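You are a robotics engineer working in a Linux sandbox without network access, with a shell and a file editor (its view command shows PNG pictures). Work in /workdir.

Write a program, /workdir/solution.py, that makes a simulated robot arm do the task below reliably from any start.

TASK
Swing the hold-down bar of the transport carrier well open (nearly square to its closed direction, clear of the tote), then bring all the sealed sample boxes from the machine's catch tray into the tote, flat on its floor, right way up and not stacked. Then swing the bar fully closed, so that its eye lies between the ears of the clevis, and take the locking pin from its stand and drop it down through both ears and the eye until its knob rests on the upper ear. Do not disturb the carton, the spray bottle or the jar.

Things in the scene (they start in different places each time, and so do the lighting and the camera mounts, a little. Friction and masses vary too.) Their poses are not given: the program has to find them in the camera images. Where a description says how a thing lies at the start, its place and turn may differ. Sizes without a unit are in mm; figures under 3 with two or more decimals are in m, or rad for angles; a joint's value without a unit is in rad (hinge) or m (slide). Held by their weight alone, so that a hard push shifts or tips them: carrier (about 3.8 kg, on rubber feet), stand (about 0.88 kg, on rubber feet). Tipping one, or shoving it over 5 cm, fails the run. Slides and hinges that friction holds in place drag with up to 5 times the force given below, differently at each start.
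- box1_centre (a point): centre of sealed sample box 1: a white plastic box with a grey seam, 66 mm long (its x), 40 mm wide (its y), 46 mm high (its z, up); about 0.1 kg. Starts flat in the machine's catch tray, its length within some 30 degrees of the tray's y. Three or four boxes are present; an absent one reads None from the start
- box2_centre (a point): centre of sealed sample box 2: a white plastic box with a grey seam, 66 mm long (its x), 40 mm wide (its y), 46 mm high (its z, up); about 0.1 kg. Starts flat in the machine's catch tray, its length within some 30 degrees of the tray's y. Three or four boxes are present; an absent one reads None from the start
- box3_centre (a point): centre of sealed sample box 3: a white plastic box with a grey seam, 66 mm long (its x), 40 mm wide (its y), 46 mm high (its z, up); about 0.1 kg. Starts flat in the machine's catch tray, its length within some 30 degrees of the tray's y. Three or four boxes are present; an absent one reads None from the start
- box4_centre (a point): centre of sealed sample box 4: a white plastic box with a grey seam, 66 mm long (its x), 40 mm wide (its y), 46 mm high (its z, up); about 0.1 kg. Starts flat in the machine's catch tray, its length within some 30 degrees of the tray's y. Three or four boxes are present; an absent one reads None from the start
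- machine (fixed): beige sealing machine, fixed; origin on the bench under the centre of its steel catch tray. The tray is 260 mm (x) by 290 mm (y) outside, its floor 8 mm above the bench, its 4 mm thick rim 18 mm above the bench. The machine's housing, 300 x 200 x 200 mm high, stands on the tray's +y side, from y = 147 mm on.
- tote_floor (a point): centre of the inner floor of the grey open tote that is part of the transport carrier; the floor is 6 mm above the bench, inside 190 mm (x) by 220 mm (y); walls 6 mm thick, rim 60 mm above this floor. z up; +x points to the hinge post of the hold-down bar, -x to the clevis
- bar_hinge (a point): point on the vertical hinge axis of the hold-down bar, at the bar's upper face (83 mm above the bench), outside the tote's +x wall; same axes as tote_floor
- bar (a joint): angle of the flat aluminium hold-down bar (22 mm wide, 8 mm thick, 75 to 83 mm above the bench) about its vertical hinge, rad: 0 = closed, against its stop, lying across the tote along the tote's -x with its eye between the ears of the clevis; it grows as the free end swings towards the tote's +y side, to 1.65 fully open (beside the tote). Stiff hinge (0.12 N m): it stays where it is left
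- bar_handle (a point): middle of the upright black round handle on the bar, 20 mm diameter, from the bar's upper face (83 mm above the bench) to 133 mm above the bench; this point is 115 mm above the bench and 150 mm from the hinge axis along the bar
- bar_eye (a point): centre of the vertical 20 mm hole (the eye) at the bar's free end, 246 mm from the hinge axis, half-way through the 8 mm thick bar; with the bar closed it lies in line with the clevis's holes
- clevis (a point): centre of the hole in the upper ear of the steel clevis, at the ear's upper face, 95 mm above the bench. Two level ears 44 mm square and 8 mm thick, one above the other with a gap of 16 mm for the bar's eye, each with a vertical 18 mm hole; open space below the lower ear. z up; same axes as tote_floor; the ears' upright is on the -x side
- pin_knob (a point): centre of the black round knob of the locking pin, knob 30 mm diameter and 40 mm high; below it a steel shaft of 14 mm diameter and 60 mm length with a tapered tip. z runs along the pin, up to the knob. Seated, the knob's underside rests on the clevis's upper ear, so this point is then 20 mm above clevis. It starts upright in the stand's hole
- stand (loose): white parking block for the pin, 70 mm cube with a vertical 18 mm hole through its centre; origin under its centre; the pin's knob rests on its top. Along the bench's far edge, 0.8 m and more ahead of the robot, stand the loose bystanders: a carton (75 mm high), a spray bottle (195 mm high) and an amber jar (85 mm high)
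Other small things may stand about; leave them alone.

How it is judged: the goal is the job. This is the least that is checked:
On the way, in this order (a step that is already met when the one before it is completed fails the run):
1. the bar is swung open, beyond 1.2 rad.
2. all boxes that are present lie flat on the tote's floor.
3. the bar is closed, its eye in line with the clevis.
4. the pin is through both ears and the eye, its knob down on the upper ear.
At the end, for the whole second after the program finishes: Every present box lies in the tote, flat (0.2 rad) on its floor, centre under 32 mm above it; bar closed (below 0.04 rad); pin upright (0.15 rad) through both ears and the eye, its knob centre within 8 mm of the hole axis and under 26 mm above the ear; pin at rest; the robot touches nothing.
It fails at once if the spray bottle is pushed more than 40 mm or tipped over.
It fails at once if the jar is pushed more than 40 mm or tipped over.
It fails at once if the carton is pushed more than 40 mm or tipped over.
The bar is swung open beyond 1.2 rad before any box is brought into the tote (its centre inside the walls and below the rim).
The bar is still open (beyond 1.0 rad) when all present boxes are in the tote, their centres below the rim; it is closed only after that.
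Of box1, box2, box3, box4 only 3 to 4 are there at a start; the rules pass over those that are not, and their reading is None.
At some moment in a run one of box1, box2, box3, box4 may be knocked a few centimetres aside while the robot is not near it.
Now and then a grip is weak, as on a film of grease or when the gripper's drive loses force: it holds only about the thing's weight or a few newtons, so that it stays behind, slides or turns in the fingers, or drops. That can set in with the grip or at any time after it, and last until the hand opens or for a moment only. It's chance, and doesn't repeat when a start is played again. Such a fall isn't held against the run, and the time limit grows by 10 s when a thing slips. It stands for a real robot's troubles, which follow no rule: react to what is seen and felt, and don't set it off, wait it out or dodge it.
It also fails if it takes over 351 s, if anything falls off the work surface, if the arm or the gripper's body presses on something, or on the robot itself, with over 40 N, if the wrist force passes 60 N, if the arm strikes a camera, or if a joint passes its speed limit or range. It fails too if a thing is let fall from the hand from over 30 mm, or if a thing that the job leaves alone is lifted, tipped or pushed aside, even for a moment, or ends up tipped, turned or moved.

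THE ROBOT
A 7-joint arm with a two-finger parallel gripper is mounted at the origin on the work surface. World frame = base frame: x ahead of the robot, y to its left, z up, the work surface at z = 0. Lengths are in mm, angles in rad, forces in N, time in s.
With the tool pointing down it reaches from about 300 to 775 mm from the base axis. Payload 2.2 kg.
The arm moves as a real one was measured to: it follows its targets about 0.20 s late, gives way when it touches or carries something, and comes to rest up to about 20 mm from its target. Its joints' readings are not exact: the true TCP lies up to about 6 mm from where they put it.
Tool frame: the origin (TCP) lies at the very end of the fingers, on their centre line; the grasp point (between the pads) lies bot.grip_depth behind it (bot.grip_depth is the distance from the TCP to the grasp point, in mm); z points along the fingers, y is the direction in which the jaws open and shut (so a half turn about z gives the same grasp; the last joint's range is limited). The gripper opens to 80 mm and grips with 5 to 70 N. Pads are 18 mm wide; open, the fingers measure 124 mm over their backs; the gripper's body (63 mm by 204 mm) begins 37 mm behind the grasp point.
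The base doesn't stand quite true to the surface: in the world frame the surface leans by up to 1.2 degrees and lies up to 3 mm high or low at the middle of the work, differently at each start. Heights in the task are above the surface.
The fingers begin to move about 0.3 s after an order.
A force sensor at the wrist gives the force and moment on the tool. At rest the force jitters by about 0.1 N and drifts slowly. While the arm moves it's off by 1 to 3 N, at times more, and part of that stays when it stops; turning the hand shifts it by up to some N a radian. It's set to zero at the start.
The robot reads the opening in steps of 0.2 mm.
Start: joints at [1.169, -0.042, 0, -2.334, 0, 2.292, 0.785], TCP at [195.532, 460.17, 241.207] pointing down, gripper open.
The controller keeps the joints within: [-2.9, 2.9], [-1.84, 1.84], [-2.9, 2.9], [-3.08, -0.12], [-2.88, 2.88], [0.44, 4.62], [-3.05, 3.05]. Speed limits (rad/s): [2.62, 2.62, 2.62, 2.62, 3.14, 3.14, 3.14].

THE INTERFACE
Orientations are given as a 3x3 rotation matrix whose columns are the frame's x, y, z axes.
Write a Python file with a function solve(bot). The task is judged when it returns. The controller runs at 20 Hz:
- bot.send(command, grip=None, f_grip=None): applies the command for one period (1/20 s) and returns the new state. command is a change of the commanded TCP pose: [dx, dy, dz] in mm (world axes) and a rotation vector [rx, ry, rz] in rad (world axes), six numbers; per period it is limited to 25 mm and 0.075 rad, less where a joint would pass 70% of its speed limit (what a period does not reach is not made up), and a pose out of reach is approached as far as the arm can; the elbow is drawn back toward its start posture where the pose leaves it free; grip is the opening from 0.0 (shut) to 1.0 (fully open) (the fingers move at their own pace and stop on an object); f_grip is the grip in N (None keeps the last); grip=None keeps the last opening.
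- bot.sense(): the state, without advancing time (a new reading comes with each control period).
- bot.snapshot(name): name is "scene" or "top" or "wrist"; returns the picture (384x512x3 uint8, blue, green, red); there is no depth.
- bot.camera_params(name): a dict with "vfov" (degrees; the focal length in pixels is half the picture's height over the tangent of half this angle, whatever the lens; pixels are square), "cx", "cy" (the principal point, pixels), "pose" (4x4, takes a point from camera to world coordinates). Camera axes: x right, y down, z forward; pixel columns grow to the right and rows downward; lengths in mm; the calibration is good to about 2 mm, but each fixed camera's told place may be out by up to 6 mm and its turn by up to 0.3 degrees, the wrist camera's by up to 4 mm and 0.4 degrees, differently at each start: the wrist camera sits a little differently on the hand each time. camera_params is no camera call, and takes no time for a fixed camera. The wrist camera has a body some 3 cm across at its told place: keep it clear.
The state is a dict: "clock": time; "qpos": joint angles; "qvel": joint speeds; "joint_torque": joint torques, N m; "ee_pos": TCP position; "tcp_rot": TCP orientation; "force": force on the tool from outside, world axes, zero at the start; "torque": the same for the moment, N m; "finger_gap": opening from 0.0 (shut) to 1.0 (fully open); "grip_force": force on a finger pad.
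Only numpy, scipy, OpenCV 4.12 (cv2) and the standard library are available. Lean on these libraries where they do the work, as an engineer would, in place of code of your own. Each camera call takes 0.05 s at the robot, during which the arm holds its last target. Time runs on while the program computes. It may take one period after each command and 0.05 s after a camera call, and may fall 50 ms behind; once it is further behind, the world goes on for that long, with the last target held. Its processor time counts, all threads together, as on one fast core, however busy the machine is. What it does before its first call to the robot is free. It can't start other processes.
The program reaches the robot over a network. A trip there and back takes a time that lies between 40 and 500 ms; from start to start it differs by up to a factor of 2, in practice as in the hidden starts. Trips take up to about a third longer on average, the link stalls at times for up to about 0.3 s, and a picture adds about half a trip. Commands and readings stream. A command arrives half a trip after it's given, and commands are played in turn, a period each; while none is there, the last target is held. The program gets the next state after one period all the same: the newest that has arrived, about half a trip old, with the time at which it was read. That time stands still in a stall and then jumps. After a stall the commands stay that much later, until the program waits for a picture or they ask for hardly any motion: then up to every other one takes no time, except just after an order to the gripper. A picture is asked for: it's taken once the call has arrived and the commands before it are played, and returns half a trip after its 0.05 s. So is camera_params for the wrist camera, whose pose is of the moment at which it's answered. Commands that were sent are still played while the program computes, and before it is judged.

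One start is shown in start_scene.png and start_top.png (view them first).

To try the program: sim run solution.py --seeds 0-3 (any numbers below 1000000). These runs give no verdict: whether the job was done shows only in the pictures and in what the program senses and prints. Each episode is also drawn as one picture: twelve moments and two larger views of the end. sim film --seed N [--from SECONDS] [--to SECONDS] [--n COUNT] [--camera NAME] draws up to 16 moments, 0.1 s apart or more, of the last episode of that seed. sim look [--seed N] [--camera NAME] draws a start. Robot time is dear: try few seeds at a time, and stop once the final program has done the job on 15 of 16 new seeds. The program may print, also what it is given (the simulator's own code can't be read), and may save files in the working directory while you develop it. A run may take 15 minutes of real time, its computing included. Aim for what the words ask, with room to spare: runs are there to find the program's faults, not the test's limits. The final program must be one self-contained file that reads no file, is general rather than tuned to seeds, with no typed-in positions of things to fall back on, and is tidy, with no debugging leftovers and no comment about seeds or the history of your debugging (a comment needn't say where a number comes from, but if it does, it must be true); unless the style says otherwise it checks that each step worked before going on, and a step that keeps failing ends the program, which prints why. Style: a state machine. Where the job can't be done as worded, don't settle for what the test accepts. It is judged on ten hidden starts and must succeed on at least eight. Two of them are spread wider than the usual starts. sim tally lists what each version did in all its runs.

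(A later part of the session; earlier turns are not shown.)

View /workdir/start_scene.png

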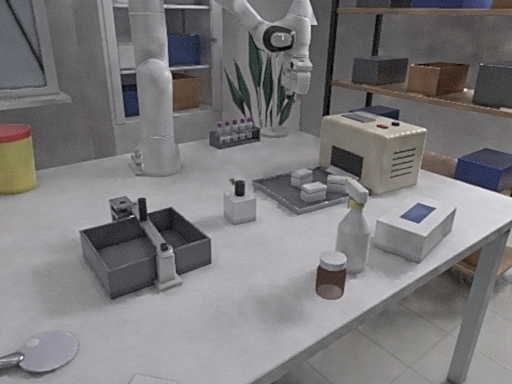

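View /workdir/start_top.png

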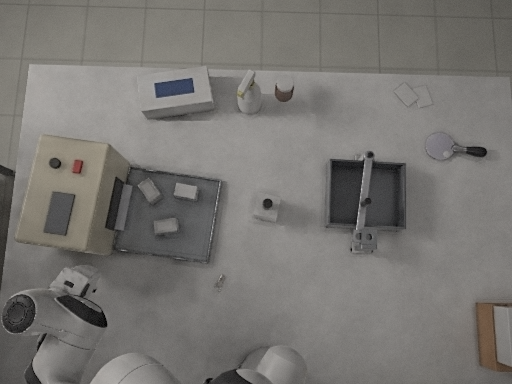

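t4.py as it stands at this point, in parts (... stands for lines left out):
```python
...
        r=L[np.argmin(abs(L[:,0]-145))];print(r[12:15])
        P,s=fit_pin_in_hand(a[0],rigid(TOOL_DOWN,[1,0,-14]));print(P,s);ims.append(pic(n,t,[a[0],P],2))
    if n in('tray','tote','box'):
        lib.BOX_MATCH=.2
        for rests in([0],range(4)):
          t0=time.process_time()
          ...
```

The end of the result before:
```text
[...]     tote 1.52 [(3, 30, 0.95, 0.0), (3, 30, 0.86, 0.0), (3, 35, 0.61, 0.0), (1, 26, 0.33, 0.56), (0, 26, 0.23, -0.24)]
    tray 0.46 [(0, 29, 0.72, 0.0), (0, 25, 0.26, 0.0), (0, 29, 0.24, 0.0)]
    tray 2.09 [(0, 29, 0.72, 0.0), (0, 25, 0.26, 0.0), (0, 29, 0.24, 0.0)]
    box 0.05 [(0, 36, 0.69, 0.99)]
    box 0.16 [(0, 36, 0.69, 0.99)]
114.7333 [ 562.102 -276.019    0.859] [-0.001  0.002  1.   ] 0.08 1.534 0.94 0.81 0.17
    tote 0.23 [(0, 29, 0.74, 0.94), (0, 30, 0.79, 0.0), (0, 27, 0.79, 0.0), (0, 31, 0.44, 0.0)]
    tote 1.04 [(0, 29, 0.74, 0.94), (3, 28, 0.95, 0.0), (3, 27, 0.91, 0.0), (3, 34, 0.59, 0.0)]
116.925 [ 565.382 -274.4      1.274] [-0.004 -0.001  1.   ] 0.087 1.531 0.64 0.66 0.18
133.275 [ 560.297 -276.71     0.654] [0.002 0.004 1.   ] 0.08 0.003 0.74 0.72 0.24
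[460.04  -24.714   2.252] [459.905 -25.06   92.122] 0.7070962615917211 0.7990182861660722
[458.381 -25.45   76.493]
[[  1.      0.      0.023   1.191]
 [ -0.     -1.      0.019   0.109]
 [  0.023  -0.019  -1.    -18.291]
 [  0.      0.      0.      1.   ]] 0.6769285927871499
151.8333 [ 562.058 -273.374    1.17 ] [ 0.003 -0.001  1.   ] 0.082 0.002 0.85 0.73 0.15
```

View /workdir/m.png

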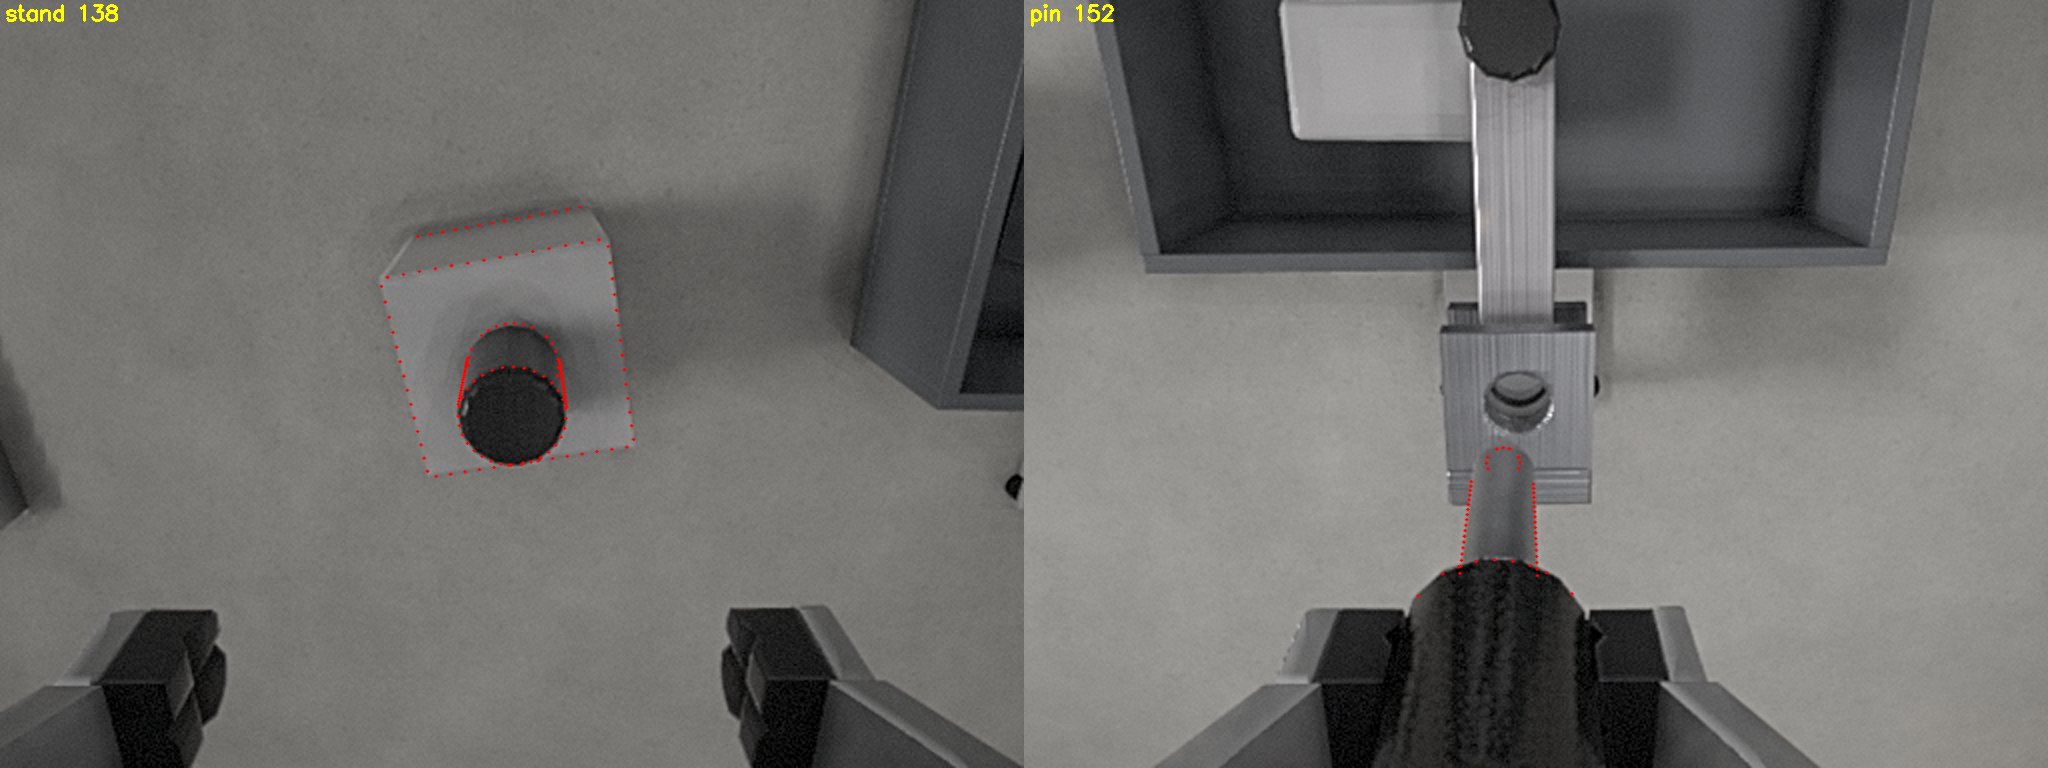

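```bash
cd /workdir; cat > e2.py <<'E'
from ed import *
edit(B,('''    shape.step = 12
    return shape.rect(-22.5, 22.5, -12.5, 12.5, 23).solid(''','''    return shape.solid('''))
between(B,"def box_score","def seen_share",'''def box_score(view, box, others, taken):
    """Edge match of a box, with extra weight on its two weakest sides.

    Edges in the part of the picture that is taken by other boxes count for little.
    """
    points, support = edge_support(view, BOXES[box.rest], box.frame, others)
    support[sample(taken, view.project(apply(box.frame, points))) > 0] = 0.3
    scaled = points[:, :2] / box.size[:2]
    axis = np.abs(scaled).argmax(1)
    side = 2 * axis + (scaled[np.arange(len(axis)), axis] > 0)
    sides = sorted(support[side == k].sum() / max(3, (side == k).sum()) for k in range(4))
    return float(np.dot(sides, [0.35, 0.35, 0.15, 0.15]))


def find_boxes(view, floor, xs, ys, rests=(UPRIGHT,), others=(), count=6, heights=(-4, 0, 4)):
    """Boxes that lie on the plane z = 0 of the frame floor, with centres in a grid on it."""
    found, taken = [], np.zeros_like(view.clear)
    for rest in rests:
        shape = BOXES[rest]
        level = floor @ pose((0, 0, Box(floor, rest).size[2] / 2))
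        yaws = np.arange(0, 2 * np.pi if rest in (ON_SIDE, ON_END) else np.pi, 0.1)
        for _, T in search(view, shape, level, xs, ys, yaws, 1.5, count, 22):
            box = Box(locate(view, shape, T, 4, 0.07, heights, others, step=1), rest)
            seam = seam_darkness(view, box)
            if seen_share(view, shape, box.frame) > 0.7 and (rest == UPRIGHT or seam > 0.5):
                found.append((box_score(view, box, others, taken) + 0.15 * seam - 0.05 * (rest != UPRIGHT), box))
    boxes = []
    for _, box in sorted(found, key=lambda f: -f[0]):
        box.score = box_score(view, box, others, taken)
        if box.score > BOX_MATCH and all(gap_between(box, other) > -6 for other in boxes):
            boxes.append(box)
            outline = cv2.convexHull(view.project(apply(box.frame, BOXES[box.rest].points)).astype(np.int32))
            cv2.polylines(cv2.fillConvexPoly(taken, outline, 1), [outline], True, 1, 5)
    return boxes


''')
edit(B,("BOX_MATCH = 0.42\nREST_DOUBT = (0.0, 0.04, 0.06, 0.08)    # a fallen box needs that much more evidence\n","BOX_MATCH = 0.45\n"))

edit(C,("        self.trim = np.zeros(6)\n","        self.trim = np.zeros(6)\n        self.focus = np.zeros(3)        # the point in the tool frame whose error is trimmed\n        self.quiet = 0.0                # time since the target last moved\n"),
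("goal[:3, 3] - hand[:3, 3], rotvec","apply(goal, self.focus) - apply(hand, self.focus), rotvec"),
("        self.state = self.bot.send(","        self.quiet += PERIOD\n        self.state = self.bot.send("),
("            self.target = target\n","            self.target, self.quiet = target, 0.0\n"),
("        self.trim[:3] = 0\n        self.wait(self.lag + 0.2)","        self.trim[:3], self.quiet = 0, 0.0\n        self.arrive()"),
("TURN_SPEED = 1.2","TURN_SPEED = 1.3"))
between(C,"    def arrive","    def open_to",'''    def arrive(self, steer=0, until=None):
        """Wait for the arm to catch up with its target. True if `until` cut that short."""
        for _ in range(round((self.lag + 1.0) / PERIOD)):
            if self.quiet > self.lag + 0.3 or (self.quiet > self.lag and self.still):
                break
            if self.wait(PERIOD, steer, until):
                return True
        return False

    def settle(self, tolerance, steer=ALL_AXES):
        """Trim until the position is within tolerance along the steered axes."""
        def there():
            off = self.error() * steer
            return norm(off[:3]) < tolerance and norm(off[3:]) < 0.04

        self.arrive()
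        if not there() and not self.wait(4.0, steer, there) and norm((self.error() * steer)[:3]) > tolerance + 3:
            raise StepFailed("the hand does not get to its place")

    def descend(self, heights, speeds, force, steer=SIDEWAYS):
        """Go straight down through the heights; True if an upward force stopped the hand."""
        rest, readings = self.force[2], [0.0]

        def touching():
            readings.append(self.force[2] - rest)
            return min(readings[-2:]) > force

        goals = [np.r_[self.target[:2], z, self.target[3:]] for z in heights]
        return self.follow(goals, np.array(speeds), steer, touching) or self.arrive(steer, touching)

    def lower_onto(self, grasp, tolerance):
        """Bring the open fingers down round a thing."""
        self.settle(tolerance + 0.5, SIDEWAYS)
        if self.descend([grasp[2]], [self.feel_speed], 8):
            self.give_way()
            raise StepFailed("the fingers met something on the way down")
        self.settle(tolerance)

    def unload(self):
        """Stop pressing down."""
        self.target[2] = self.hand[2, 3] - self.trim[2] - 1

''')
edit(C,("BUMP_FORCE = 28.0\n","BUMP_FORCE = 28.0\nALL_AXES, SIDEWAYS = np.ones(6), np.array([1, 1, 0, 1, 1, 1])\n"),
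('''    @property
    def still''','''    @property
    def feel_speed(self):
        """A speed at which a contact is felt before it gets hard."""
        return min(60.0, 27 / self.lag)

    @property
    def holding(self):
        return self.least_gap is not None

    @property
    def still'''),
("if self.least_gap is not None and self.gap","if self.holding and self.gap"))
between(C,"    def grip(","    def look_from_top",'''    def grip(self, force, least, most):
        """Close the fingers and check that they stop between two gaps."""
        before, gaps = self.gap, {}
        self.opening, self.squeeze = 0.0, force

        def stopped():
            gaps[self.state["clock"]] = self.gap
            recent = list(gaps.values())[-4:]
            return len(recent) == 4 and np.ptp(recent) < 0.5 and self.gap < before - 2

        self.wait(self.lag + 2.5, until=stopped)
        if not least < self.gap < most:
            raise StepFailed(f"the fingers stopped at {self.gap:.0f} mm")
        self.least_gap = least - 5

    def look(self, mask=True):
        """A wrist picture, taken with the arm at rest."""
        self.wait(max(0.05, 0.55 - self.quiet))
        for _ in range(5):
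            image = self.bot.snapshot("wrist")
            self.state = self.bot.sense()
            if self.still:
                break
            self.wait(0.15)
        self.quiet = np.inf
        if not self.holding:
            self.learn_force_bias()
        return self.view_of(image, mask)

    def view_of(self, image, mask=True):
        view = View(image, self.lens, self.hand @ self.mount, self.hand)
        for side in (-1, 1) if mask else ():
            view.mask(apply(self.hand, finger_points(self.gap - 3, side)))
        return view

''')

between(D,"    def run(self)","    # ------------------------------------------------------------ getting",'''    def run(self):
        state, visits, failures = self.survey, Counter(), Counter()
        while state is not None:
            name = state.__name__
            print(f"{self.arm.state['clock']:6.1f} s  {name}")
            visits[name] += 1
            try:
                if visits[name] > MOST_VISITS:
                    raise GiveUp(f"{name} came round {MOST_VISITS} times without the job getting done")
                state = state()
            except StepFailed as failure:
                print(f"          {name} failed: {failure}")
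                failures[name] += 1
                self.setback = (state, failure)
                if failures[name] >= TRIES:
                    print(f"Giving up: {name} failed {TRIES} times.")
                    return
                state = self.recover
            except GiveUp as reason:
                print(f"Giving up: {reason}.")
                return
        print(f"Done after {self.arm.state['clock']:.0f} s.")

    def recover(self):
        """After a failure: stop, lift the hand clear and go on from a fresh look."""
        arm, (state, failure) = self.arm, self.setback
        state = self.interrupted = self.interrupted if state == self.recover else state
        if isinstance(failure, Dropped) and state in (self.carry_box, self.return_box, self.insert_pin):
            self.dropped_at = arm.hand[:3, 3]
        arm.arrive()
        carrying = arm.holding and state not in (self.open_bar, self.close_bar)
        if arm.opening == 0 and not carrying:
            arm.open_to(min(OPEN, max(arm.gap, 30) + 14))
        arm.follow([raised(arm.target, max(0, 170 - arm.target[2]))], 120, fade=True)
        if state in (self.open_bar, self.close_bar):
            self.bar_known = False
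        if state in (self.carry_box, self.return_box):
            return self.return_box if carrying else self.seek_box
        if state == self.insert_pin:
            return state if carrying else self.check_pin
        return self.choose_box if state == self.pick_box else state

''')
edit(D,("TIME_LIMIT = 345.0\nTRIES = 5\n","TRIES, MOST_VISITS = 5, 20\n\n\nclass GiveUp(Exception):\n    \"\"\"There is nothing left to try.\"\"\"\n"),
("        self.bar = 0.0\n","        self.bar, self.bar_known = 0.0, True\n"),
("        self.failures = Counter()\n","        self.setback = self.interrupted = None\n        self.searched = []              # places where a lost box was sought in vain\n"),
("speed=380.0","speed=430.0"),("np.array([170, speed, speed, 170])","np.array([220, speed, speed, 220])"))
between(D,"    def update_carrier","    # ------------------------------------------------------------ first",'''    def update_carrier(self, view, rough=False):
        angles = np.arange(0, 1.66, 0.01) if rough else self.bar + span(0.16, 0.008)
        carrier, bar, score = fit_carrier(view, self.carrier, angles, rough)
        trace("carrier", view, carrier, bar, score)
        if score < 0.25:
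            raise StepFailed("the carrier's bar is not where it was expected")
        self.carrier, self.bar, self.bar_known = carrier, bar, True

''')
edit(D,("self.update_carrier(arm.look(), 10)","self.update_carrier(arm.view_of(second.image), rough=True)"),
("np.array([200, 400, 400])","np.array([250, 430, 430])"))
between(D,"    def hover_over_handle","    # ------------------------------------------------------------ planning",'''    def grip_handle(self):
        arm = self.arm
        if not self.bar_known:
            self.update_carrier(self.look_at(self.carrier[:3, 3], yaw_of(self.carrier) + np.pi / 2, 330), rough=True)
        arm.opening = 50.0
        self.travel(raised(self.on_handle(self.bar), 85))
        self.update_carrier(arm.look())
        grasp = self.on_handle(self.bar)
        arm.follow([raised(grasp, 35)], 160)
        arm.lower_onto(grasp, 2.5)
        arm.grip(BAR_GRIP, 16, 25)

    def swing_bar(self, angle):
        self.arm.follow([self.on_handle(a) for a in np.linspace(self.bar, angle, 30)[1:]], 80)
        self.bar = angle

    def leave_handle(self):
        """Let go, rise and measure where the bar stands."""
        self.arm.open_to(45.0)
        self.arm.follow([raised(self.arm.target, 30), raised(self.on_handle(self.bar), 85)], 160, fade=True)
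        self.update_carrier(self.arm.look())

    def open_bar(self):
        self.grip_handle()
        self.swing_bar(BAR_OPEN)
        self.arm.arrive()
        self.leave_handle()
        if self.bar < 1.45:
            raise StepFailed(f"the bar stands at {self.bar:.2f} rad")
        return self.choose_box

    def close_bar(self):
        arm = self.arm
        self.grip_handle()
        self.swing_bar(0.0)

        def on_stop():
            return arm.force @ self.carrier[:3, 1] > 8

        if not arm.follow([self.on_handle(a) for a in (-0.05, -0.1, -0.15)], 6 / arm.lag, until=on_stop):
            arm.arrive(until=on_stop)
        self.leave_handle()
        if self.bar > 0.012:
            raise StepFailed(f"the bar stands at {self.bar:.3f} rad")
        return self.pick_pin

''')
between(D,"    def in_tray","def solve(bot)",'''    def over_tray(self, point):
        x, y, _ = apply(inv(self.machine), point)
        return abs(x) < 122 and abs(y) < 137

    def over_tote(self, point):
        x, y, _ = apply(inv(self.carrier), point)
        return abs(x) < 95 and abs(y) < 110

    def bench_under(self, point):
        """A frame on the bench below a point, its height taken from the things nearby."""
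        known = np.array([self.machine[:3, 3], self.carrier[:3, 3]])
        weights = 1 / (norm(known[:, :2] - point[:2], axis=1) + 1)
        return pose((point[0], point[1], np.average(known[:, 2], weights=weights)))

    @property
    def missing(self):
        return len(self.loose + self.stowed) < self.total

    def choose_box(self):
        """Look over the tray and plan the next move."""
        if len(self.stowed) == 4 and not self.loose:
            return self.close_bar
        view = self.look_at(apply(self.machine, [5, -15, 0]), yaw_of(self.machine), 310)
        machine = locate(view, TRAY, self.machine, 22, 0.05, [0], step=2)
        if match(view, TRAY, machine) < 0.2:
            raise StepFailed("the tray is not where it was expected")
        machine[2, 3] = self.machine[2, 3]
        self.machine = machine
        floor, xs, ys = machine @ pose((0, 0, TRAY_FLOOR)), span(108, 3), span(120, 3)
        elsewhere = [box for box in self.loose if not self.over_tray(box.centre)]
        boxes = find_boxes(view, floor, xs, ys, heights=span(9, 3))
        if len(boxes + elsewhere + self.stowed) < self.total or self.tumbled:
            boxes = find_boxes(view, floor, xs, ys, range(4), count=5)
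        trace("tray", view, machine, boxes)
        self.loose = boxes + elsewhere
        self.total = min(4, max(self.total, len(self.loose + self.stowed)))
        if self.missing:
            return self.seek_box
        self.searched = []
        if not self.loose:
            return self.close_bar
        self.move = self.plan(self.loose)
        return self.pick_box

    def pick_box(self):
        """Measure the box again from close by, then grip it."""
        arm, move = self.arm, self.move
        box = move.box
        arm.opening = move.gap
        self.travel(raised(move.grasp, 100))
        view = arm.look()
        floor = box.frame @ pose((0, 0, -box.size[2] / 2))
        seen = find_boxes(view, floor, span(12, 2), span(12, 2), range(4) if self.tumbled else [box.rest],
                          [(CARRIER, self.carrier)], count=1, heights=span(8, 2))
        trace("box", view, box, seen)
        turn = wrap(yaw_of(seen[0].frame) - yaw_of(floor), np.pi) if seen else np.inf
        if abs(turn) > 0.15 or seen[0].rest != box.rest:
            self.loose = [other for other in self.loose if other is not box] + seen
            raise StepFailed("the box is not as it was seen before")
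        move.grasp = move.grasp + np.r_[seen[0].centre - box.centre, turn, 0]
        box.frame = pose(seen[0].centre, yaw_of(floor) + turn)
        if self.over_tray(box.centre):
            self.machine[2, 3] = (self.machine[2, 3] + box.centre[2] - box.size[2] / 2 - TRAY_FLOOR) / 2

        arm.follow([raised(move.grasp, GRIP_DEPTH + 14)], 200)
        arm.lower_onto(move.grasp, 2.5)
        arm.grip(BOX_GRIP, move.width - 4, move.width + 12)
        self.loose.remove(box)
        move.load = apply(inv(arm.hand) @ box.frame, hull_points(box.part, 12))
        move.load[:, 1] -= move.load[:, 1].mean()
        return self.carry_box

    def carry_box(self):
        """Lift the box, carry it over and set it down by feel."""
        arm, move = self.arm, self.move
        release = self.release_at(move, move.place, *move.release[3:])
        self.travel(raised(release, 78 if move.to_tote else 45), move.load, 300)
        arm.settle(3.5, SIDEWAYS)
        touched = arm.descend([release[2] + 6, release[2] - 8], [arm.feel_speed, 25], 4.5)
        height = arm.hand[2, 3] - release[2]
        trace("set down", touched, height, arm.force, arm.error(), arm.gap)
        arm.unload()
        if height > GRIP_DEPTH + 3:
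            raise StepFailed("the box met something before it was down")
        arm.open_to(min(OPEN, arm.gap + 11))
        arm.follow([raised(arm.target, 55)], 160)
        return self.check_tote if move.to_tote else self.choose_box

    def return_box(self):
        """The box could not be set down: take it back to the tray, then see what is in the way."""
        if not self.tray_place(self.move):
            raise GiveUp("there is no room to put the box down")
        self.carry_box()
        return self.check_tote

    def check_tote(self):
        """See which boxes lie properly in the tote."""
        view = self.look_at(self.carrier[:3, 3], yaw_of(self.carrier), 260)
        self.update_carrier(view)
        floor, walls = self.carrier @ pose((0, 0, TOTE_FLOOR)), [(CARRIER, self.carrier)]
        boxes = find_boxes(view, floor, span(75, 3), span(90, 3), others=walls)
        if sum(box.score > 0.6 for box in boxes) != len(self.stowed) + 1 or self.tumbled:
            boxes = find_boxes(view, floor, span(75, 3), span(90, 3), range(4), walls, 5)
        trace("tote", view, self.carrier, boxes)
        self.stowed = [box for box in boxes if box.rest == UPRIGHT]
        self.loose = [box for box in self.loose if not self.over_tote(box.centre)]
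        self.loose += [box for box in boxes if box.rest != UPRIGHT]
        if self.bar < 1.3:
            return self.open_bar
        return self.choose_box

    def seek_box(self):
        """Look for a missing box where it fell, then in ever wider circles."""
        self.tumbled = True
        tote, tray = self.carrier[:3, 3], self.machine[:3, 3]
        if self.dropped_at is not None:
            self.lost_near, self.dropped_at = self.dropped_at, None
            if self.over_tray(self.lost_near):
                return self.choose_box
        origin = tray if self.lost_near is None else self.lost_near
        places = [origin, tote] + [origin + apply(pose(yaw=k * np.pi / 3), [170, 0, 0]) for k in range(6)]
        for place in places:
            in_tote = self.over_tote(place)
            place = tote if in_tote else place
            if not 280 < norm(place[:2]) < 780 or any(norm((place - p)[:2]) < 60 for p in self.searched):
                continue
            self.searched.append(place)
            if in_tote:
                self.check_tote()
            else:
                self.search_bench(place)
            if not self.missing or len(self.searched) == 1:
                return self.choose_box
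        raise GiveUp("a box is missing and cannot be found")

    def search_bench(self, place):
        floor = self.bench_under(place)
        view = self.look_at(floor[:3, 3], azimuth(place), 310)
        hiding = [(CARRIER, self.carrier), (STAND, self.stand)]
        boxes = find_boxes(view, floor @ pose((0, 0, 2)), span(125, 3), span(150, 3), range(4), hiding, 5)
        trace("seek", view, floor, boxes)
        for box in boxes:
            body = apply(box.frame, hull_points(box.part) * 0.7)
            if (not self.over_tray(box.centre) and not self.over_tote(box.centre)
                    and clearance(body, self.obstacles()) > -3 and self.missing):
                self.loose.append(box)

    # ------------------------------------------------------------ the pin

    def pick_pin(self):
        view = self.look_at(self.stand[:3, 3], yaw_of(self.carrier), 200)
        stand, knob = fit_stand(view, self.stand)
        trace("stand", view, stand, knob, match(view, KNOB, knob))
        if match(view, KNOB, knob) < KNOB_MATCH:
            raise StepFailed("the pin is not in its stand")
        self.stand = stand
        return self.take_knob(knob)

    def take_knob(self, knob):
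        """Grip the upright pin by its knob and draw it out of its hole."""
        arm = self.arm
        self.move = self.knob = None
        point = knob[:3, 3] - [0, 0, KNOB_DEPTH]
        grasps = [np.r_[point, within_wrist_range(point, yaw_of(self.carrier) + turn), 0]
                  for turn in (0, 0.4, -0.4, 0.8, -0.8, 1.3)]
        grasp = max(grasps, key=lambda g: min(9, column_clearance(g, 52, self.obstacles())))
        arm.opening = 52.0
        self.travel(raised(grasp, 42))
        arm.lower_onto(grasp, 1.8)
        arm.grip(PIN_GRIP, 26, 34)
        self.pin_in_hand = inv(arm.hand) @ pose(knob[:3, 3], grasp[3])
        self.pin_in_hand[1, 3] = 0
        arm.follow([raised(arm.target, 5)], 40)
        arm.follow([raised(arm.target, 75)], 70, SIDEWAYS)
        return self.insert_pin

    def over_hole(self, height, back=0.0):
        """Hand target that holds the pin upright with its tip at a height above the clevis."""
        axis = TOOL_DOWN @ self.pin_in_hand[:3, 2]
        yaw, pitch = yaw_of(self.carrier), np.arctan2(axis[0], axis[2])
        tip = apply(hand_pose([0, 0, 0, yaw, pitch]) @ self.pin_in_hand, PIN_TIP)
        return np.r_[apply(self.carrier, [CLEVIS_X - back, 0, EAR_TOP + height]) - tip, yaw, pitch]

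    def tip_position(self):
        """The pin's tip relative to the hole in the upper ear."""
        return apply(inv(self.carrier) @ self.arm.hand @ self.pin_in_hand, PIN_TIP) - [CLEVIS_X, 0, EAR_TOP]

    def insert_pin(self):
        """Measure pin and clevis in one picture, then lower the pin until its knob is down."""
        arm = self.arm
        shaft = hull_points((-8, 8, -8, 8, -82, -20), 16)
        self.travel(self.over_hole(40, back=30), apply(self.pin_in_hand, shaft), 250)
        view = arm.look()
        pin, score = fit_pin_in_hand(view, self.pin_in_hand)
        trace("pin", view, pin, score, self.pin_in_hand)
        if score < 0.35:
            raise StepFailed("the pin is not seen in the fingers")
        self.pin_in_hand = pin
        for part in (shaft, hull_points(KNOB_PART)):
            view.mask(apply(view.hand @ pin, part))
        self.update_carrier(view)

        arm.focus = apply(pin, PIN_TIP)
        try:
            arm.follow([self.over_hole(28)], 80)
            arm.settle(2.5, SIDEWAYS)
            if not arm.descend([self.over_hole(5)[2]], [20], 6):
                arm.settle(1.0, SIDEWAYS)
                trace("aimed", self.tip_position())
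                arm.descend([self.over_hole(h)[2] for h in (-10, -68)], [15, 28], 10, 0.4 * SIDEWAYS)
        finally:
            arm.focus = np.zeros(3)
        depth = -self.tip_position()[2]
        trace("inserted", self.tip_position(), arm.force)
        arm.unload()
        if depth < 53:
            arm.follow([self.over_hole(30)], 60)
            raise StepFailed(f"the pin stopped {depth:.0f} mm into the hole")
        arm.open_to(52.0)
        arm.follow([raised(arm.target, 30)], 120)
        return self.check_pin

    def check_pin(self):
        """The job is done if the knob rests on the upper ear."""
        view = self.look_at(apply(self.carrier, [CLEVIS_X, 0, 0]), yaw_of(self.carrier), 215)
        self.update_carrier(view)
        seat = self.carrier @ pose((CLEVIS_X, 0, EAR_TOP + 20))
        knob = locate(view, KNOB, seat, 5, 0, np.arange(0, 55, 3), step=1)
        off = apply(inv(seat), knob[:3, 3])
        trace("knob", view, knob, off, match(view, KNOB, knob))
        if match(view, KNOB, knob) < KNOB_MATCH:
            return self.pick_pin
        if norm(off[:2]) > 6 or off[2] > 5:
            return self.take_knob(knob)
        return None


''')
edit(D,("    release: np.ndarray = None\n","    load: np.ndarray        # points on the box in the tool frame\n    place: np.ndarray = None        # the point on which it is set down\n    release: np.ndarray = None      # hand target for that\n"),
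("        self.total = 0                  # boxes in the scene\n","        self.total = 3                  # boxes in the scene: at least three\n        self.tumbled = False            # whether a box may have fallen over\n"),
("self.dropped_at = None\n        self.setback","self.dropped_at = self.lost_near = None\n        self.setback"),
("TRIES, MOST","KNOB_MATCH = 0.45\nTRIES, MOST"),
("            moves.append(Move(box, grasp, gap, width, room))","            moves.append(Move(box, grasp, gap, width, room, apply(inv(hand_pose(grasp)), body)))"),
("        moves = []\n        for quarter","        moves, body = [], apply(box.frame, hull_points(box.part, 12))\n        for quarter"),
)
between(D,"    @staticmethod\n    def load_of","    def shunting_move",'''    @staticmethod
    def release_at(move, place, yaw, pitch):
        """Hand target that sets the held box down on a point."""
        yaw = within_wrist_range(place, yaw)
        load = apply(hand_pose([0, 0, 0, yaw, pitch]), move.load)
        return np.r_[place - np.r_[load[:, :2].mean(0), load[:, 2].min()], yaw, pitch]

    def tote_place(self, move):
        """Give the move a place in the tote, in a 2 by 2 layout if that leaves room."""
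        obstacles = [(T, part) for T, part in self.obstacles(without=move.box) if T is not self.machine]
        best = -np.inf
        for dxs, dys in (([0], span(4, 4)), (span(24, 12), span(28, 7))):
            for sx, sy, dx, dy in itertools.product((1, -1), (-1, 1), dxs, dys):
                place = apply(self.carrier, [sx * 45 + dx, sy * 45 + dy, TOTE_FLOOR])
                if any(norm(box.centre[:2] - place[:2]) < 48 for box in self.stowed):
                    continue
                release = self.release_at(move, place, yaw_of(self.carrier), move.grasp[4])
                room = column_clearance(release, min(OPEN, move.width + 11), obstacles, move.load)
                merit = min(room, 9) - 0.05 * np.hypot(dx, dy) + 0.3 * sx - 0.1 * sy
                if room > 5 and merit > best:
                    best, move.place, move.release, move.to_tote = merit, place, release, True
            if best > -np.inf:
                return True
        return False

    def tray_place(self, move, turn=0.0):
        """Give the move a free place in the tray, from which the box is easy to take again."""
        obstacles = [(T, part) for T, part in self.obstacles(without=move.box) if T is not self.carrier]
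        options, best = [], 5
        for x, y, k in itertools.product((-65, 0, 65), (-85, -45, -5), range(8)):
            place = apply(self.machine, [x, y, TRAY_FLOOR])
            release = self.release_at(move, place, yaw_of(self.machine) + k * np.pi / 4, move.grasp[4] + turn)
            if reachable(release):
                options.append((abs(release[3] - move.grasp[3]) + 0.01 * (abs(x) + abs(y + 55)), place, release))
        for _, place, release in sorted(options, key=lambda option: option[0]):
            room = column_clearance(release, min(OPEN, move.width + 14), obstacles, move.load)
            if room > best:
                best, move.place, move.release, move.to_tote = room, place, release, False
            if room > 16:
                break
        return best > 5

    def direct_move(self, boxes):
        """The best move of an upright box straight into the tote, or None."""
        moves = [move for box in boxes if box.rest == UPRIGHT
                 for move in self.grasps(box, shifts=(0, -0.4, 0.4)) if move.merit > 6]
        for move in moves:
            off_centre = norm(move.grasp[:2] - move.box.centre[:2])
            move.merit = (min(move.merit, 14) - 6 * (move.width > 50) - 0.5 * off_centre
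                          - 0.8 * abs(move.grasp[3] - self.arm.target[3]))
        return next(filter(self.tote_place, sorted(moves, key=lambda m: -m.merit)[:4]), None)

    def righting_move(self, box):
        """A move that turns a fallen box a quarter towards upright, or None."""
        top = box.frame[:3, :3] @ BOX_RESTS[box.rest][:, 2]
        for move in self.grasps(box, pitches=(-0.6, 0.8)):
            turn = -np.sign(move.grasp[4]) * 1.4
            towards = top @ [np.cos(move.grasp[3]), np.sin(move.grasp[3]), 0]
            if move.merit > 5 and (box.rest == UPSIDE_DOWN or towards * turn > 1) and self.tray_place(move, turn):
                return move
        return None

''')
between(D,"    def shunting_move","    def plan(",'''    def shunting_move(self, box):
        """A move of an awkwardly placed box to a free spot of the tray, or None."""
        moves = [move for move in self.grasps(box, (0, 0.25, 0.5, 0.7, -0.25, -0.5), (0, -0.8, 0.8), (0, -0.3, 0.3))
                 if move.merit > 2]
        for move in moves:
            twist = abs(wrap(move.grasp[3] - yaw_of(box.frame), np.pi / 2))
            off_centre = norm(move.grasp[:2] - box.centre[:2])
            move.merit = min(move.merit, 10) - 10 * twist - 2 * abs(move.grasp[4]) - 0.1 * off_centre
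        return next(filter(self.tray_place, sorted(moves, key=lambda m: -m.merit)[:4]), None)

''')
E
python3 e2.py; sh build.sh; sed -i 's/lib.BOX_MATCH=.2/lib.BOX_MATCH=.25/' t4.py; python3 t4.py | grep '^   '; time sim run dev.py --seeds 9,19,15
```

```text
    tray 0.55 [(0, 31, 0.81, 0.92), (0, 31, 0.78, 0.0), (0, 30, 0.75, 0.0)]
    tray 2.69 [(0, 31, 0.81, 0.92), (0, 31, 0.78, 0.0), (0, 30, 0.75, 0.0)]
    box 0.08 [(0, 34, 0.72, 1.0)]
    box 0.25 [(0, 34, 0.72, 1.0)]
    tote 0.38 [(0, 29, 0.93, 0.0), (0, 29, 0.32, 0.0), (0, 26, 0.34, -0.4)]
    tote 1.8 [(0, 29, 0.93, 0.0), (0, 29, 0.32, 0.0), (0, 26, 0.34, -0.4)]
    tray 0.52 [(0, 31, 0.71, 1.0), (0, 31, 0.74, 0.0)]
    tray 1.98 [(0, 31, 0.71, 1.0), (0, 31, 0.74, 0.0)]
    box 0.05 [(0, 35, 0.8, 1.0)]
    box 0.15 [(0, 35, 0.8, 1.0)]
    tote 0.18 [(0, 30, 0.95, 0.0), (0, 29, 0.86, 0.0), (0, 30, 0.34, 0.0), (0, 26, 0.33, -0.19)]
    tote 0.9 [(0, 30, 0.95, 0.0), (0, 29, 0.86, 0.0), (0, 30, 0.34, 0.0), (1, 26, 0.34, 0.56), (0, 26, 0.33, -0.19)]
    tray 0.23 [(0, 22, 0.52, 0.0)]
    tray 1.23 [(0, 22, 0.52, 0.0)]
    box 0.04 [(0, 36, 0.66, 1.0)]
    box 0.11 [(0, 36, 0.66, 1.0)]
    tote 0.17 [(0, 29, 0.84, 0.94), (0, 30, 0.93, 0.0), (0, 29, 0.9, 0.0), (0, 35, 0.34, 0.0)]
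    tote 0.81 [(0, 29, 0.84, 0.94), (0, 30, 0.93, 0.0), (0, 29, 0.9, 0.0), (0, 35, 0.34, 0.0)]
seed 9: ran (211.91 s, 15.44 s of it while the program computed)
  peaks (forces smoothed over 0.04 s; joint_speed as a share of its limit): {'wrist_N': 10.79, 'joint_speed': 0.62}
  printed:
       0.1 s  survey
          .2.1 top [ 560.8 -137.9   -1. ] y0.134 | 0.120 | [465.8 344.3  -7.1] y0.264 | [424.9  73.9   0. ] y-0.300
          .9.1 mount [ 77.6   7.5 -92.3] y1.571 | [ 79.1   5.4 -89.7] y1.571
          .9.1 carrier [ 557.7 -144.5    1.7] y0.133 | 0.116 | 0.633
       9.1 s  open_bar
          .13.2 carrier [ 556.2 -143.1    1.3] y0.134 | 0.116 | 0.771
          .24.6 carrier [ 558.7 -141.9    3. ] y0.137 | 1.517 | 0.641
      24.6 s  choose_box
          .26.9 tray [471.9 343.4  -7.1] y0.267 | B0[408.5 369.3  25.3] y1.16 s0.82 B0[543.8 286.   25. ] y1.71 s0.90 B0[494.9 440.3  27.2] y0.52 s0.63 B0[450.5 266.9  23.3] y3.03 s0.72
          .26.9 plan [450.47 266.91  27.32  -0.11   0.  ] | [ 609.46 -180.29   36.15    0.14    0.  ] | 40.000 | True | 13.700
      26.9 s  pick_box
          .28.9 box B0[450.5 266.9  23.3] y3.03 s0.72 | B0[446.2 271.6  27.8] y3.02 s0.86
      33.3 s  carry_box
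              carry_box failed: it slipped out of the fingers
      34.2 s  recover
      36.7 s  seek_box
      36.7 s  choose_box
          .38.5 tray [472.2 344.   -5.2] y0.269 | B0[544.2 286.8  26.1] y1.71 s0.91 B0[402.9 314.1  25.3] y2.98 s0.73 B0[495.5 440.8  26.8] y0.52 s0.73 B0[408.8 371.4  25.9] y1.16 s0.68
          .38.5 plan [408.85 371.37  29.92   1.16   0.  ] | [ 609.46 -180.29   36.15    0.14    0.  ] | 40.000 | True | 13.284
      38.5 s  pick_box
          .43.2 box B0[408.8 371.4  25.9] y1.16 s0.68 | B0[404.3 374.1  29.1] y1.15 s0.73
      47.9 s  carry_box
              carry_box failed: it slipped out of the fingers
      48.7 s  recover
      51.2 s  seek_box
      51.2 s  choose_box
          .53.1 tray [470.4 346.   -3.5] y0.267 | B0[543.5 287.8  27.9] y1.70 s0.90 B0[414.4 369.9  26.7] y1.14 s0.74 B0[401.3 313.4  23.4] y2.97 s0.68 B0[495.2 440.6  28. ] y0.52 s0.70
          .53.1 plan [414.44 369.86  30.73   1.14   0.  ] | [ 609.46 -180.29   36.15    0.14    0.  ] | 40.000 | True | 13.303
      53.1 s  pick_box
          .56.9 box B0[414.4 369.9  26.7] y1.14 s0.74 | B0[410.1 372.7  28.9] y1.13 s0.78
      61.5 s  carry_box
          .68.6 set down False | -3.110 | [-1.08  0.37  2.53] | [-2.    0.72 -4.89  0.    0.    0.  ] | 39.523
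      70.1 s  check_tote
          .71.9 carrier [ 558.  -145.5    0.9] y0.133 | 1.511 | 0.864
          .71.9 tote [ 558.  -145.5    0.9] y0.133 | B0[ 613.4 -184.9   30. ] y0.14 s0.93
      71.9 s  choose_box
          .77.6 tray [471.  345.1  -2.8] y0.268 | B0[543.9 287.1  28.2] y1.70 s0.91 B0[402.2 312.7  24.3] y2.96 s0.77 B0[495.6 439.9  28.3] y0.52 s0.70
          .77.6 plan [402.24 312.7   28.33  -0.18   0.  ] | [596.17 -90.89  32.72   0.13   0.  ] | 40.000 | True | 13.639
      77.6 s  pick_box
          .81.0 box B0[402.2 312.7  24.3] y2.96 s0.77 | B0[397.8 316.6  27.9] y-0.21 s0.80
      85.7 s  carry_box
          .92.7 set down False | -1.719 | [-1.21  0.43  2.8 ] | [-1.12  0.67 -6.28  0.    0.   -0.01] | 39.523
      94.2 s  check_tote
          .96.2 carrier [ 558.2 -145.4    1.1] y0.135 | 1.509 | 0.856
          .96.2 tote [ 558.2 -145.4    1.1] y0.135 | B0[ 613.8 -184.5   30.8] y0.13 s0.95 B0[597.3 -95.8  27. ] y0.14 s0.89
      96.2 s  choose_box
          .102.0 tray [475.1 345.9  -2.9] y0.270 | B0[543.8 286.8  27.8] y1.71 s0.89 B0[495.5 439.9  28.2] y0.52 s0.75
          .102.0 plan [543.78 286.8   31.78   1.71   0.  ] | [ 519.71 -195.89   35.37    0.13    0.  ] | 40.000 | True | 12.850
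     102.0 s  pick_box
          .108.0 box B0[543.8 286.8  27.8] y1.71 s0.89 | B0[539.7 288.4  26.7] y1.72 s0.85
     112.6 s  carry_box
          .119.6 set down True | -3.025 | [-1.48  0.86  3.89] | [-1.8   0.85 -4.98  0.    0.    0.  ] | 39.523
     121.1 s  check_tote
          .122.9 carrier [ 558.2 -145.6    1.1] y0.134 | 1.511 | 0.935
          .122.9 tote [ 558.2 -145.6    1.1] y0.134 | B0[ 525.1 -201.1   30.1] y0.14 s0.83 B0[ 613.6 -184.9   29.1] y0.13 s0.95 B0[597.6 -96.4  28.3] y0.14 s0.85
     122.9 s  choose_box
          .128.5 tray [471.6 344.   -3.6] y0.269 | B0[495.5 440.1  27.7] y0.53 s0.68
          .128.5 plan [494.35 442.01  31.74  -1.05  -0.25] | [493.57 264.2   31.38  -1.3   -0.25] | 66.000 | False | 9.277
     128.5 s  pick_box
          .132.3 box B0[495.5 440.1  27.7] y0.53 s0.68 | B0[489.2 443.5  25.9] y0.52 s0.66
     136.7 s  carry_box
          .140.9 set down False | -1.128 | [-0.4  -0.79  3.1 ] | [ 2.12  0.89 -6.87 -0.01  0.    0.  ] | 65.396
     142.4 s  choose_box
          .147.2 tray [471.6 343.5  -4.3] y0.268 | B0[503.6 259.9  26.4] y0.29 s0.74
          .147.2 plan [503.63 259.95  30.41   0.29   0.  ] | [ 507.64 -106.9    33.72    0.13    0.  ] | 40.000 | True | 13.987
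     147.2 s  pick_box
          .150.1 box B0[503.6 259.9  26.4] y0.29 s0.74 | B0[498.7 263.2  27.8] y0.26 s0.85
     154.9 s  carry_box
          .161.3 set down False | -1.581 | [-1.11  0.06  2.59] | [-1.7   0.85 -6.42  0.    0.   -0.  ] | 39.523
     162.8 s  check_tote
          .164.6 carrier [ 558.2 -145.6    1. ] y0.135 | 1.509 | 0.881
          .164.6 tote [ 558.2 -145.6    1. ] y0.135 | B0[ 525.3 -200.7   30.6] y0.14 s0.87 B0[ 509.4 -112.9   28.4] y0.17 s0.87 B0[ 613.5 -184.7   30.9] y0.13 s0.95 B0[597.3 -95.6  25.4] y0.14 s0.90
     164.6 s  choose_box
     164.6 s  close_bar
          .167.3 carrier [ 558.7 -142.1    5. ] y0.132 | 1.513 | 0.609
          .180.1 carrier [ 555.8 -144.1    1.3] y0.134 | 0.000 | 0.805
     180.1 s  pick_pin
          .185.1 stand [420.4  70.8   2.3] y-0.308 | [421.1  70.9  92.2] y-0.308 | 0.669
     193.2 s  insert_pin
          .197.9 pin [ -1.5  -0.1 -10.1] y0.004 | 0.737 | [-1.5  0.  -7.7] y0.004
          .197.9 carrier [ 557.1 -143.9    2.9] y0.135 | 0.002 | 0.937
          .203.5 aimed [1.19 0.04 1.75]
          .207.4 inserted [  2.14   1.99 -57.59] | [-2.74  1.15  7.78]
     208.9 s  check_pin
          .210.4 carrier [ 557.2 -144.4    2.8] y0.135 | 0.002 | 0.840
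          .210.4 knob [ 425.6 -160.6  117.4] y0.135 | [ 0.14 -1.02 -1.77] | 0.625
    Done after 210 s.
    saved data/run_16850008.pkl trips [0.225, 0.22499999999999998, 0.22499999999999998]
seed 19: ran (184.27 s, 4.77 s of it while the program computed)
  peaks (forces smoothed over 0.04 s; joint_speed as a share of its limit): {'wrist_N': 17.86, 'joint_speed': 0.74}
  printed:
       0.1 s  survey
          .1.6 top [ 533.4 -212.2    1.1] y0.011 | 0.240 | [524.3 339.2  -6.1] y-0.178 | [463.   94.2   0. ] y-0.100
          .8.0 mount [ 77.6   7.5 -92.3] y1.571 | [ 80.1   9.2 -90.4] y1.571
          .8.0 carrier [ 533.9 -224.    -0.9] y0.014 | 0.258 | 0.709
       8.0 s  open_bar
          .11.6 carrier [ 533.  -222.2   -1.3] y0.016 | 0.258 | 0.760
          .22.6 carrier [ 536.  -221.3    0.6] y0.025 | 1.529 | 0.668
      22.6 s  choose_box
          .24.9 tray [532.8 330.3  -6.1] y-0.182 | B0[513.5 242.7  27.6] y1.73 s0.80 B0[489.8 399.7  29.2] y2.49 s0.74 B0[597.3 411.   33.8] y-0.14 s0.61
          .24.9 plan [513.5  242.74  31.63  -1.41   0.  ] | [ 582.07 -265.16   33.97    0.03    0.  ] | 40.000 | True | 13.014
      24.9 s  pick_box
          .27.3 box B0[513.5 242.7  27.6] y1.73 s0.80 | B0[510.6 246.6  30.2] y1.73 s0.72
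      31.4 s  carry_box
          .38.5 set down False | -4.884 | [-0.87  0.77  1.22] | [-1.47  1.13 -3.12  0.    0.   -0.01] | 39.523
      39.9 s  check_tote
          .41.6 carrier [ 534.6 -225.2   -1.5] y0.014 | 1.527 | 0.907
          .41.6 tote [ 534.6 -225.2   -1.5] y0.014 | B0[ 582.8 -270.5   25.4] y0.03 s0.93
      41.6 s  choose_box
          .46.1 tray [532.2 325.7  -3.5] y-0.182 | B0[490.  399.   28.4] y2.50 s0.69 B0[596.8 412.1  28.3] y-0.15 s0.60
          .46.1 plan [488.04 396.47  32.41   4.07   0.  ] | [ 493.27 -266.74   30.87    0.01    0.  ] | 66.000 | True | 0.700
      46.1 s  pick_box
          .53.0 box B0[490.  399.   28.4] y2.50 s0.69 | B0[488.7 403.6  31.1] y2.50 s0.61
      57.1 s  carry_box
          .65.3 set down True | -4.003 | [-0.98  0.64  3.22] | [-2.1   1.33 -4.    0.    0.    0.  ] | 65.396
      66.7 s  check_tote
          .68.4 carrier [ 534.8 -225.2   -1.4] y0.015 | 1.529 | 0.881
          .68.4 tote [ 534.8 -225.2   -1.4] y0.015 | B0[ 583.3 -270.    28.1] y0.04 s0.95 B0[ 496.  -272.4   26.7] y1.58 s0.77
      68.4 s  choose_box
          .73.0 tray [533.7 324.6  -1.7] y-0.165 | B0[651.1 402.7  31.3] y1.38 s0.51
          .73.0 plan [648.75 390.44  35.32   1.38   0.5 ] | [524.19 267.92  33.32   1.41   0.5 ] | 40.000 | False | 7.751
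      73.0 s  pick_box
          .77.6 box B0[651.1 402.7  31.3] y1.38 s0.51
              pick_box failed: the box is not as it was seen before
      77.6 s  recover
      78.3 s  choose_box
          .80.8 tray [535.4 331.5  -1.7] y-0.182 | B0[596.9 410.7  35.5] y-0.10 s0.68
          .80.8 plan [596.81 410.1   39.46   1.47   0.7 ] | [527.1  286.69  33.32   1.39   0.7 ] | 66.000 | False | 8.540
      80.8 s  pick_box
          .85.6 box B0[596.9 410.7  35.5] y-0.10 s0.68 | B0[592.  413.7  40.6] y-0.14 s0.75
      89.9 s  carry_box
          .93.1 set down True | 8.150 | [-1.12 -0.52  4.59] | [  3.41  -0.51 -13.87  -0.     0.    -0.  ] | 65.600
      94.5 s  choose_box
          .97.0 tray [536.9 324.5   4. ] y-0.182 | B0[536.  287.1  33. ] y2.94 s0.79
          .97.0 plan [536.   287.11  36.98  -0.2    0.  ] | [ 578.92 -175.49   32.21    0.01    0.  ] | 40.000 | True | 13.984
      97.0 s  pick_box
          .99.0 box B0[536.  287.1  33. ] y2.94 s0.79 | B0[530.7 289.9  32.4] y2.94 s0.68
     108.6 s  carry_box
          .115.5 set down True | -2.068 | [-1.57  0.32  6.07] | [-1.01  0.53 -1.31  0.    0.   -0.04] | 39.523
     116.8 s  check_tote
          .118.6 carrier [ 534.6 -224.6   -1.5] y0.017 | 1.530 | 0.916
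          .118.6 tote [ 534.6 -224.6   -1.5] y0.017 | B0[ 583.3 -269.2   28.3] y0.04 s0.94 B0[ 495.  -272.1   24.5] y1.58 s0.79 B0[ 582.  -180.1   25.1] y0.03 s0.88
     118.6 s  choose_box
          .123.1 tray [537.4 323.5   2.7] y-0.182
     123.1 s  close_bar
          .125.4 carrier [ 536.8 -221.3    0.7] y0.019 | 1.522 | 0.710
          .146.1 carrier [ 532.  -223.8   -1.5] y0.014 | 0.001 | 0.765
     146.1 s  pick_pin
          .150.5 stand [464.6  89.2   0.9] y-0.062 | [464.1  88.7  90.9] y-0.062 | 0.716
              pick_pin failed: the fingers met something on the way down
     154.8 s  recover
     156.0 s  pick_pin
          .157.3 stand [464.4  89.7   1.1] y-0.062 | [464.1  89.3  90.9] y-0.062 | 0.696
              pick_pin failed: the fingers met something on the way down
     161.8 s  recover
     163.0 s  pick_pin
          .164.3 stand [464.4  89.9   0.1] y-0.067 | [464.   89.5  90. ] y-0.067 | 0.699
              pick_pin failed: the fingers met something on the way down
     168.8 s  recover
     170.0 s  pick_pin
          .171.3 stand [464.5  90.   -0.1] y-0.066 | [464.   89.6  89.9] y-0.066 | 0.679
              pick_pin failed: the fingers met something on the way down
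     175.8 s  recover
     177.0 s  pick_pin
          .178.3 stand [464.9  90.1   1. ] y-0.070 | [464.6  89.7  90.9] y-0.070 | 0.690
              pick_pin failed: the fingers met something on the way down
    Giving up: pick_pin failed 5 times.
    saved data/run_16799226.pkl trips [0.1583, 0.1417, 0.1583]
seed 15: ran (178.05 s, 4.89 s of it while the program computed)
  peaks (forces smoothed over 0.04 s; joint_speed as a share of its limit): {'wrist_N': 9.66, 'joint_speed': 0.65}
  printed:
       0.1 s  survey
          .2.0 top [ 529.8 -304.7   -0.7] y-0.050 | 0.330 | [482.7 246.1  -5.9] y-0.377 | [490.7 -15.8   0. ] y0.200
          .9.6 mount [ 77.6   7.5 -92.3] y1.571 | [ 78.   10.4 -88.2] y1.571
          .9.6 carrier [ 532.5 -315.7   -6.2] y-0.037 | 0.331 | 0.694
       9.6 s  open_bar
          .13.5 carrier [ 532.4 -312.2   -6.3] y-0.037 | 0.330 | 0.729
          .24.3 carrier [ 534.  -310.9   -8.2] y-0.038 | 1.533 | 0.591
      24.3 s  choose_box
          .28.9 tray [476.4 231.4  -5.9] y-0.381 | B0[418.5 211.3  25.7] y1.27 s0.68 B0[513.1 148.5  20.9] y0.57 s0.76 B0[553.3 286.8  28. ] y1.25 s0.73
          .28.9 plan [513.13 148.48  24.94   0.57   0.  ] | [ 577.27 -357.55   24.84   -0.04    0.  ] | 40.000 | True | 13.245
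      28.9 s  pick_box
          .31.1 box B0[513.1 148.5  20.9] y0.57 s0.76 | B0[510.5 150.   28.6] y0.58 s0.86
      35.3 s  carry_box
          .42.8 set down True | -0.452 | [-1.47  1.12  3.66] | [-1.42  0.97 -7.55  0.    0.    0.  ] | 39.523
      44.2 s  check_tote
          .45.9 carrier [ 532.7 -312.6   -6. ] y-0.039 | 1.531 | 0.923
          .45.9 tote [ 532.7 -312.6   -6. ] y-0.039 | B0[ 578.7 -361.7   22.2] y-0.03 s0.93
      45.9 s  choose_box
          .50.9 tray [475.9 229.9  -4.2] y-0.381 | B0[553.5 287.5  25.6] y1.27 s0.69 B0[483.4 176.9  25.1] y1.26 s0.77
          .50.9 plan [483.38 176.87  29.1    1.26   0.  ] | [ 579.54 -265.4    27.05   -0.04    0.  ] | 40.000 | True | 12.687
      50.9 s  pick_box
          .54.2 box B0[483.4 176.9  25.1] y1.26 s0.77 | B0[481.6 176.6  28.3] y1.27 s0.86
      58.8 s  carry_box
          .65.4 set down True | -1.979 | [-1.07  0.74  3.75] | [-1.52  0.78 -6.02  0.    0.   -0.  ] | 39.523
      66.8 s  check_tote
          .68.6 carrier [ 532.7 -312.3   -6.2] y-0.039 | 1.531 | 0.877
          .68.6 tote [ 532.7 -312.3   -6.2] y-0.039 | B0[ 578.8 -361.6   21.9] y-0.03 s0.94 B0[ 581.9 -269.3   20.6] y-0.04 s0.87
      68.6 s  choose_box
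          .73.6 tray [476.  230.7  -3.5] y-0.382 | B0[553.5 286.7  28.1] y1.26 s0.65
          .73.6 plan [555.26 292.18  32.12   1.26   0.7 ] | [461.37 194.31  31.55   1.19   0.7 ] | 40.000 | False | 8.020
      73.6 s  pick_box
          .76.5 box B0[553.5 286.7  28.1] y1.26 s0.65 | B0[552.  286.6  33.6] y1.26 s0.77
      82.5 s  carry_box
          .87.8 set down False | 3.610 | [-0.61 -0.24  3.14] | [ -1.89  -2.45 -11.61  -0.01   0.01   0.02] | 39.523
      89.2 s  choose_box
          .94.1 tray [476.5 229.3  -0.4] y-0.373 | B0[465.3 187.6  27.1] y1.17 s0.72
          .94.1 plan [465.25 187.64  31.06   1.17   0.  ] | [ 485.96 -355.53   26.74   -0.04    0.  ] | 40.000 | True | 12.757
      94.1 s  pick_box
          .98.9 box B0[465.3 187.6  27.1] y1.17 s0.72 | B0[463.3 188.8  28.5] y1.18 s0.82
     105.2 s  carry_box
          .112.8 set down False | 1.796 | [-0.12  0.13 -0.62] | [-0.02  1.02 -9.8   0.    0.    0.02] | 39.727
     114.3 s  check_tote
          .116.0 carrier [ 532.2 -312.5   -7.2] y-0.041 | 1.529 | 0.922
          .116.0 tote [ 532.2 -312.5   -7.2] y-0.041 | B0[ 491.6 -363.9   21.1] y-0.03 s0.83 B0[ 578.2 -361.7   20.6] y-0.04 s0.93 B0[ 581.4 -269.1   18.4] y-0.04 s0.87
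     116.0 s  choose_box
          .120.9 tray [479.6 238.7  -1.4] y-0.384
     120.9 s  close_bar
          .123.3 carrier [ 536.9 -310.    -2.9] y-0.037 | 1.525 | 0.760
          .142.9 carrier [ 532.5 -313.2   -6.7] y-0.038 | 0.001 | 0.743
     142.9 s  pick_pin
          .147.7 stand [500.6 -17.9  -1.1] y0.250 | [500.9 -17.9  88.8] y0.250 | 0.782
     156.6 s  insert_pin
          .161.4 pin [ -1.    0.  -10.5] y-0.032 | 0.688 | [ -1.    0.  -10.1] y-0.031
          .161.4 carrier [ 533.1 -310.5   -5.8] y-0.036 | 0.000 | 0.851
          .169.8 aimed [-0.62  0.59 10.97]
          .173.6 inserted [  2.2    0.41 -58.06] | [-0.22  1.47  1.4 ]
     175.1 s  check_pin
          .176.6 carrier [ 532.6 -311.2   -6.2] y-0.037 | 0.000 | 0.842
          .176.6 knob [ 398.  -308.2  106.4] y-0.037 | [-0.6  -2.11 -2.46] | 0.716
    Done after 177 s.
    saved data/run_16806634.pkl trips [0.19169999999999998, 0.20829999999999999, 0.1834]
seed 9 drawn, picture: /workdir/pics/film_5_9.png
seed 15 drawn, picture: /workdir/pics/film_5_15.png
seed 19 drawn, picture: /workdir/pics/film_5_19.png
3 run

real	4m32.095s
user	0m0.041s
sys	0m0.004s
```

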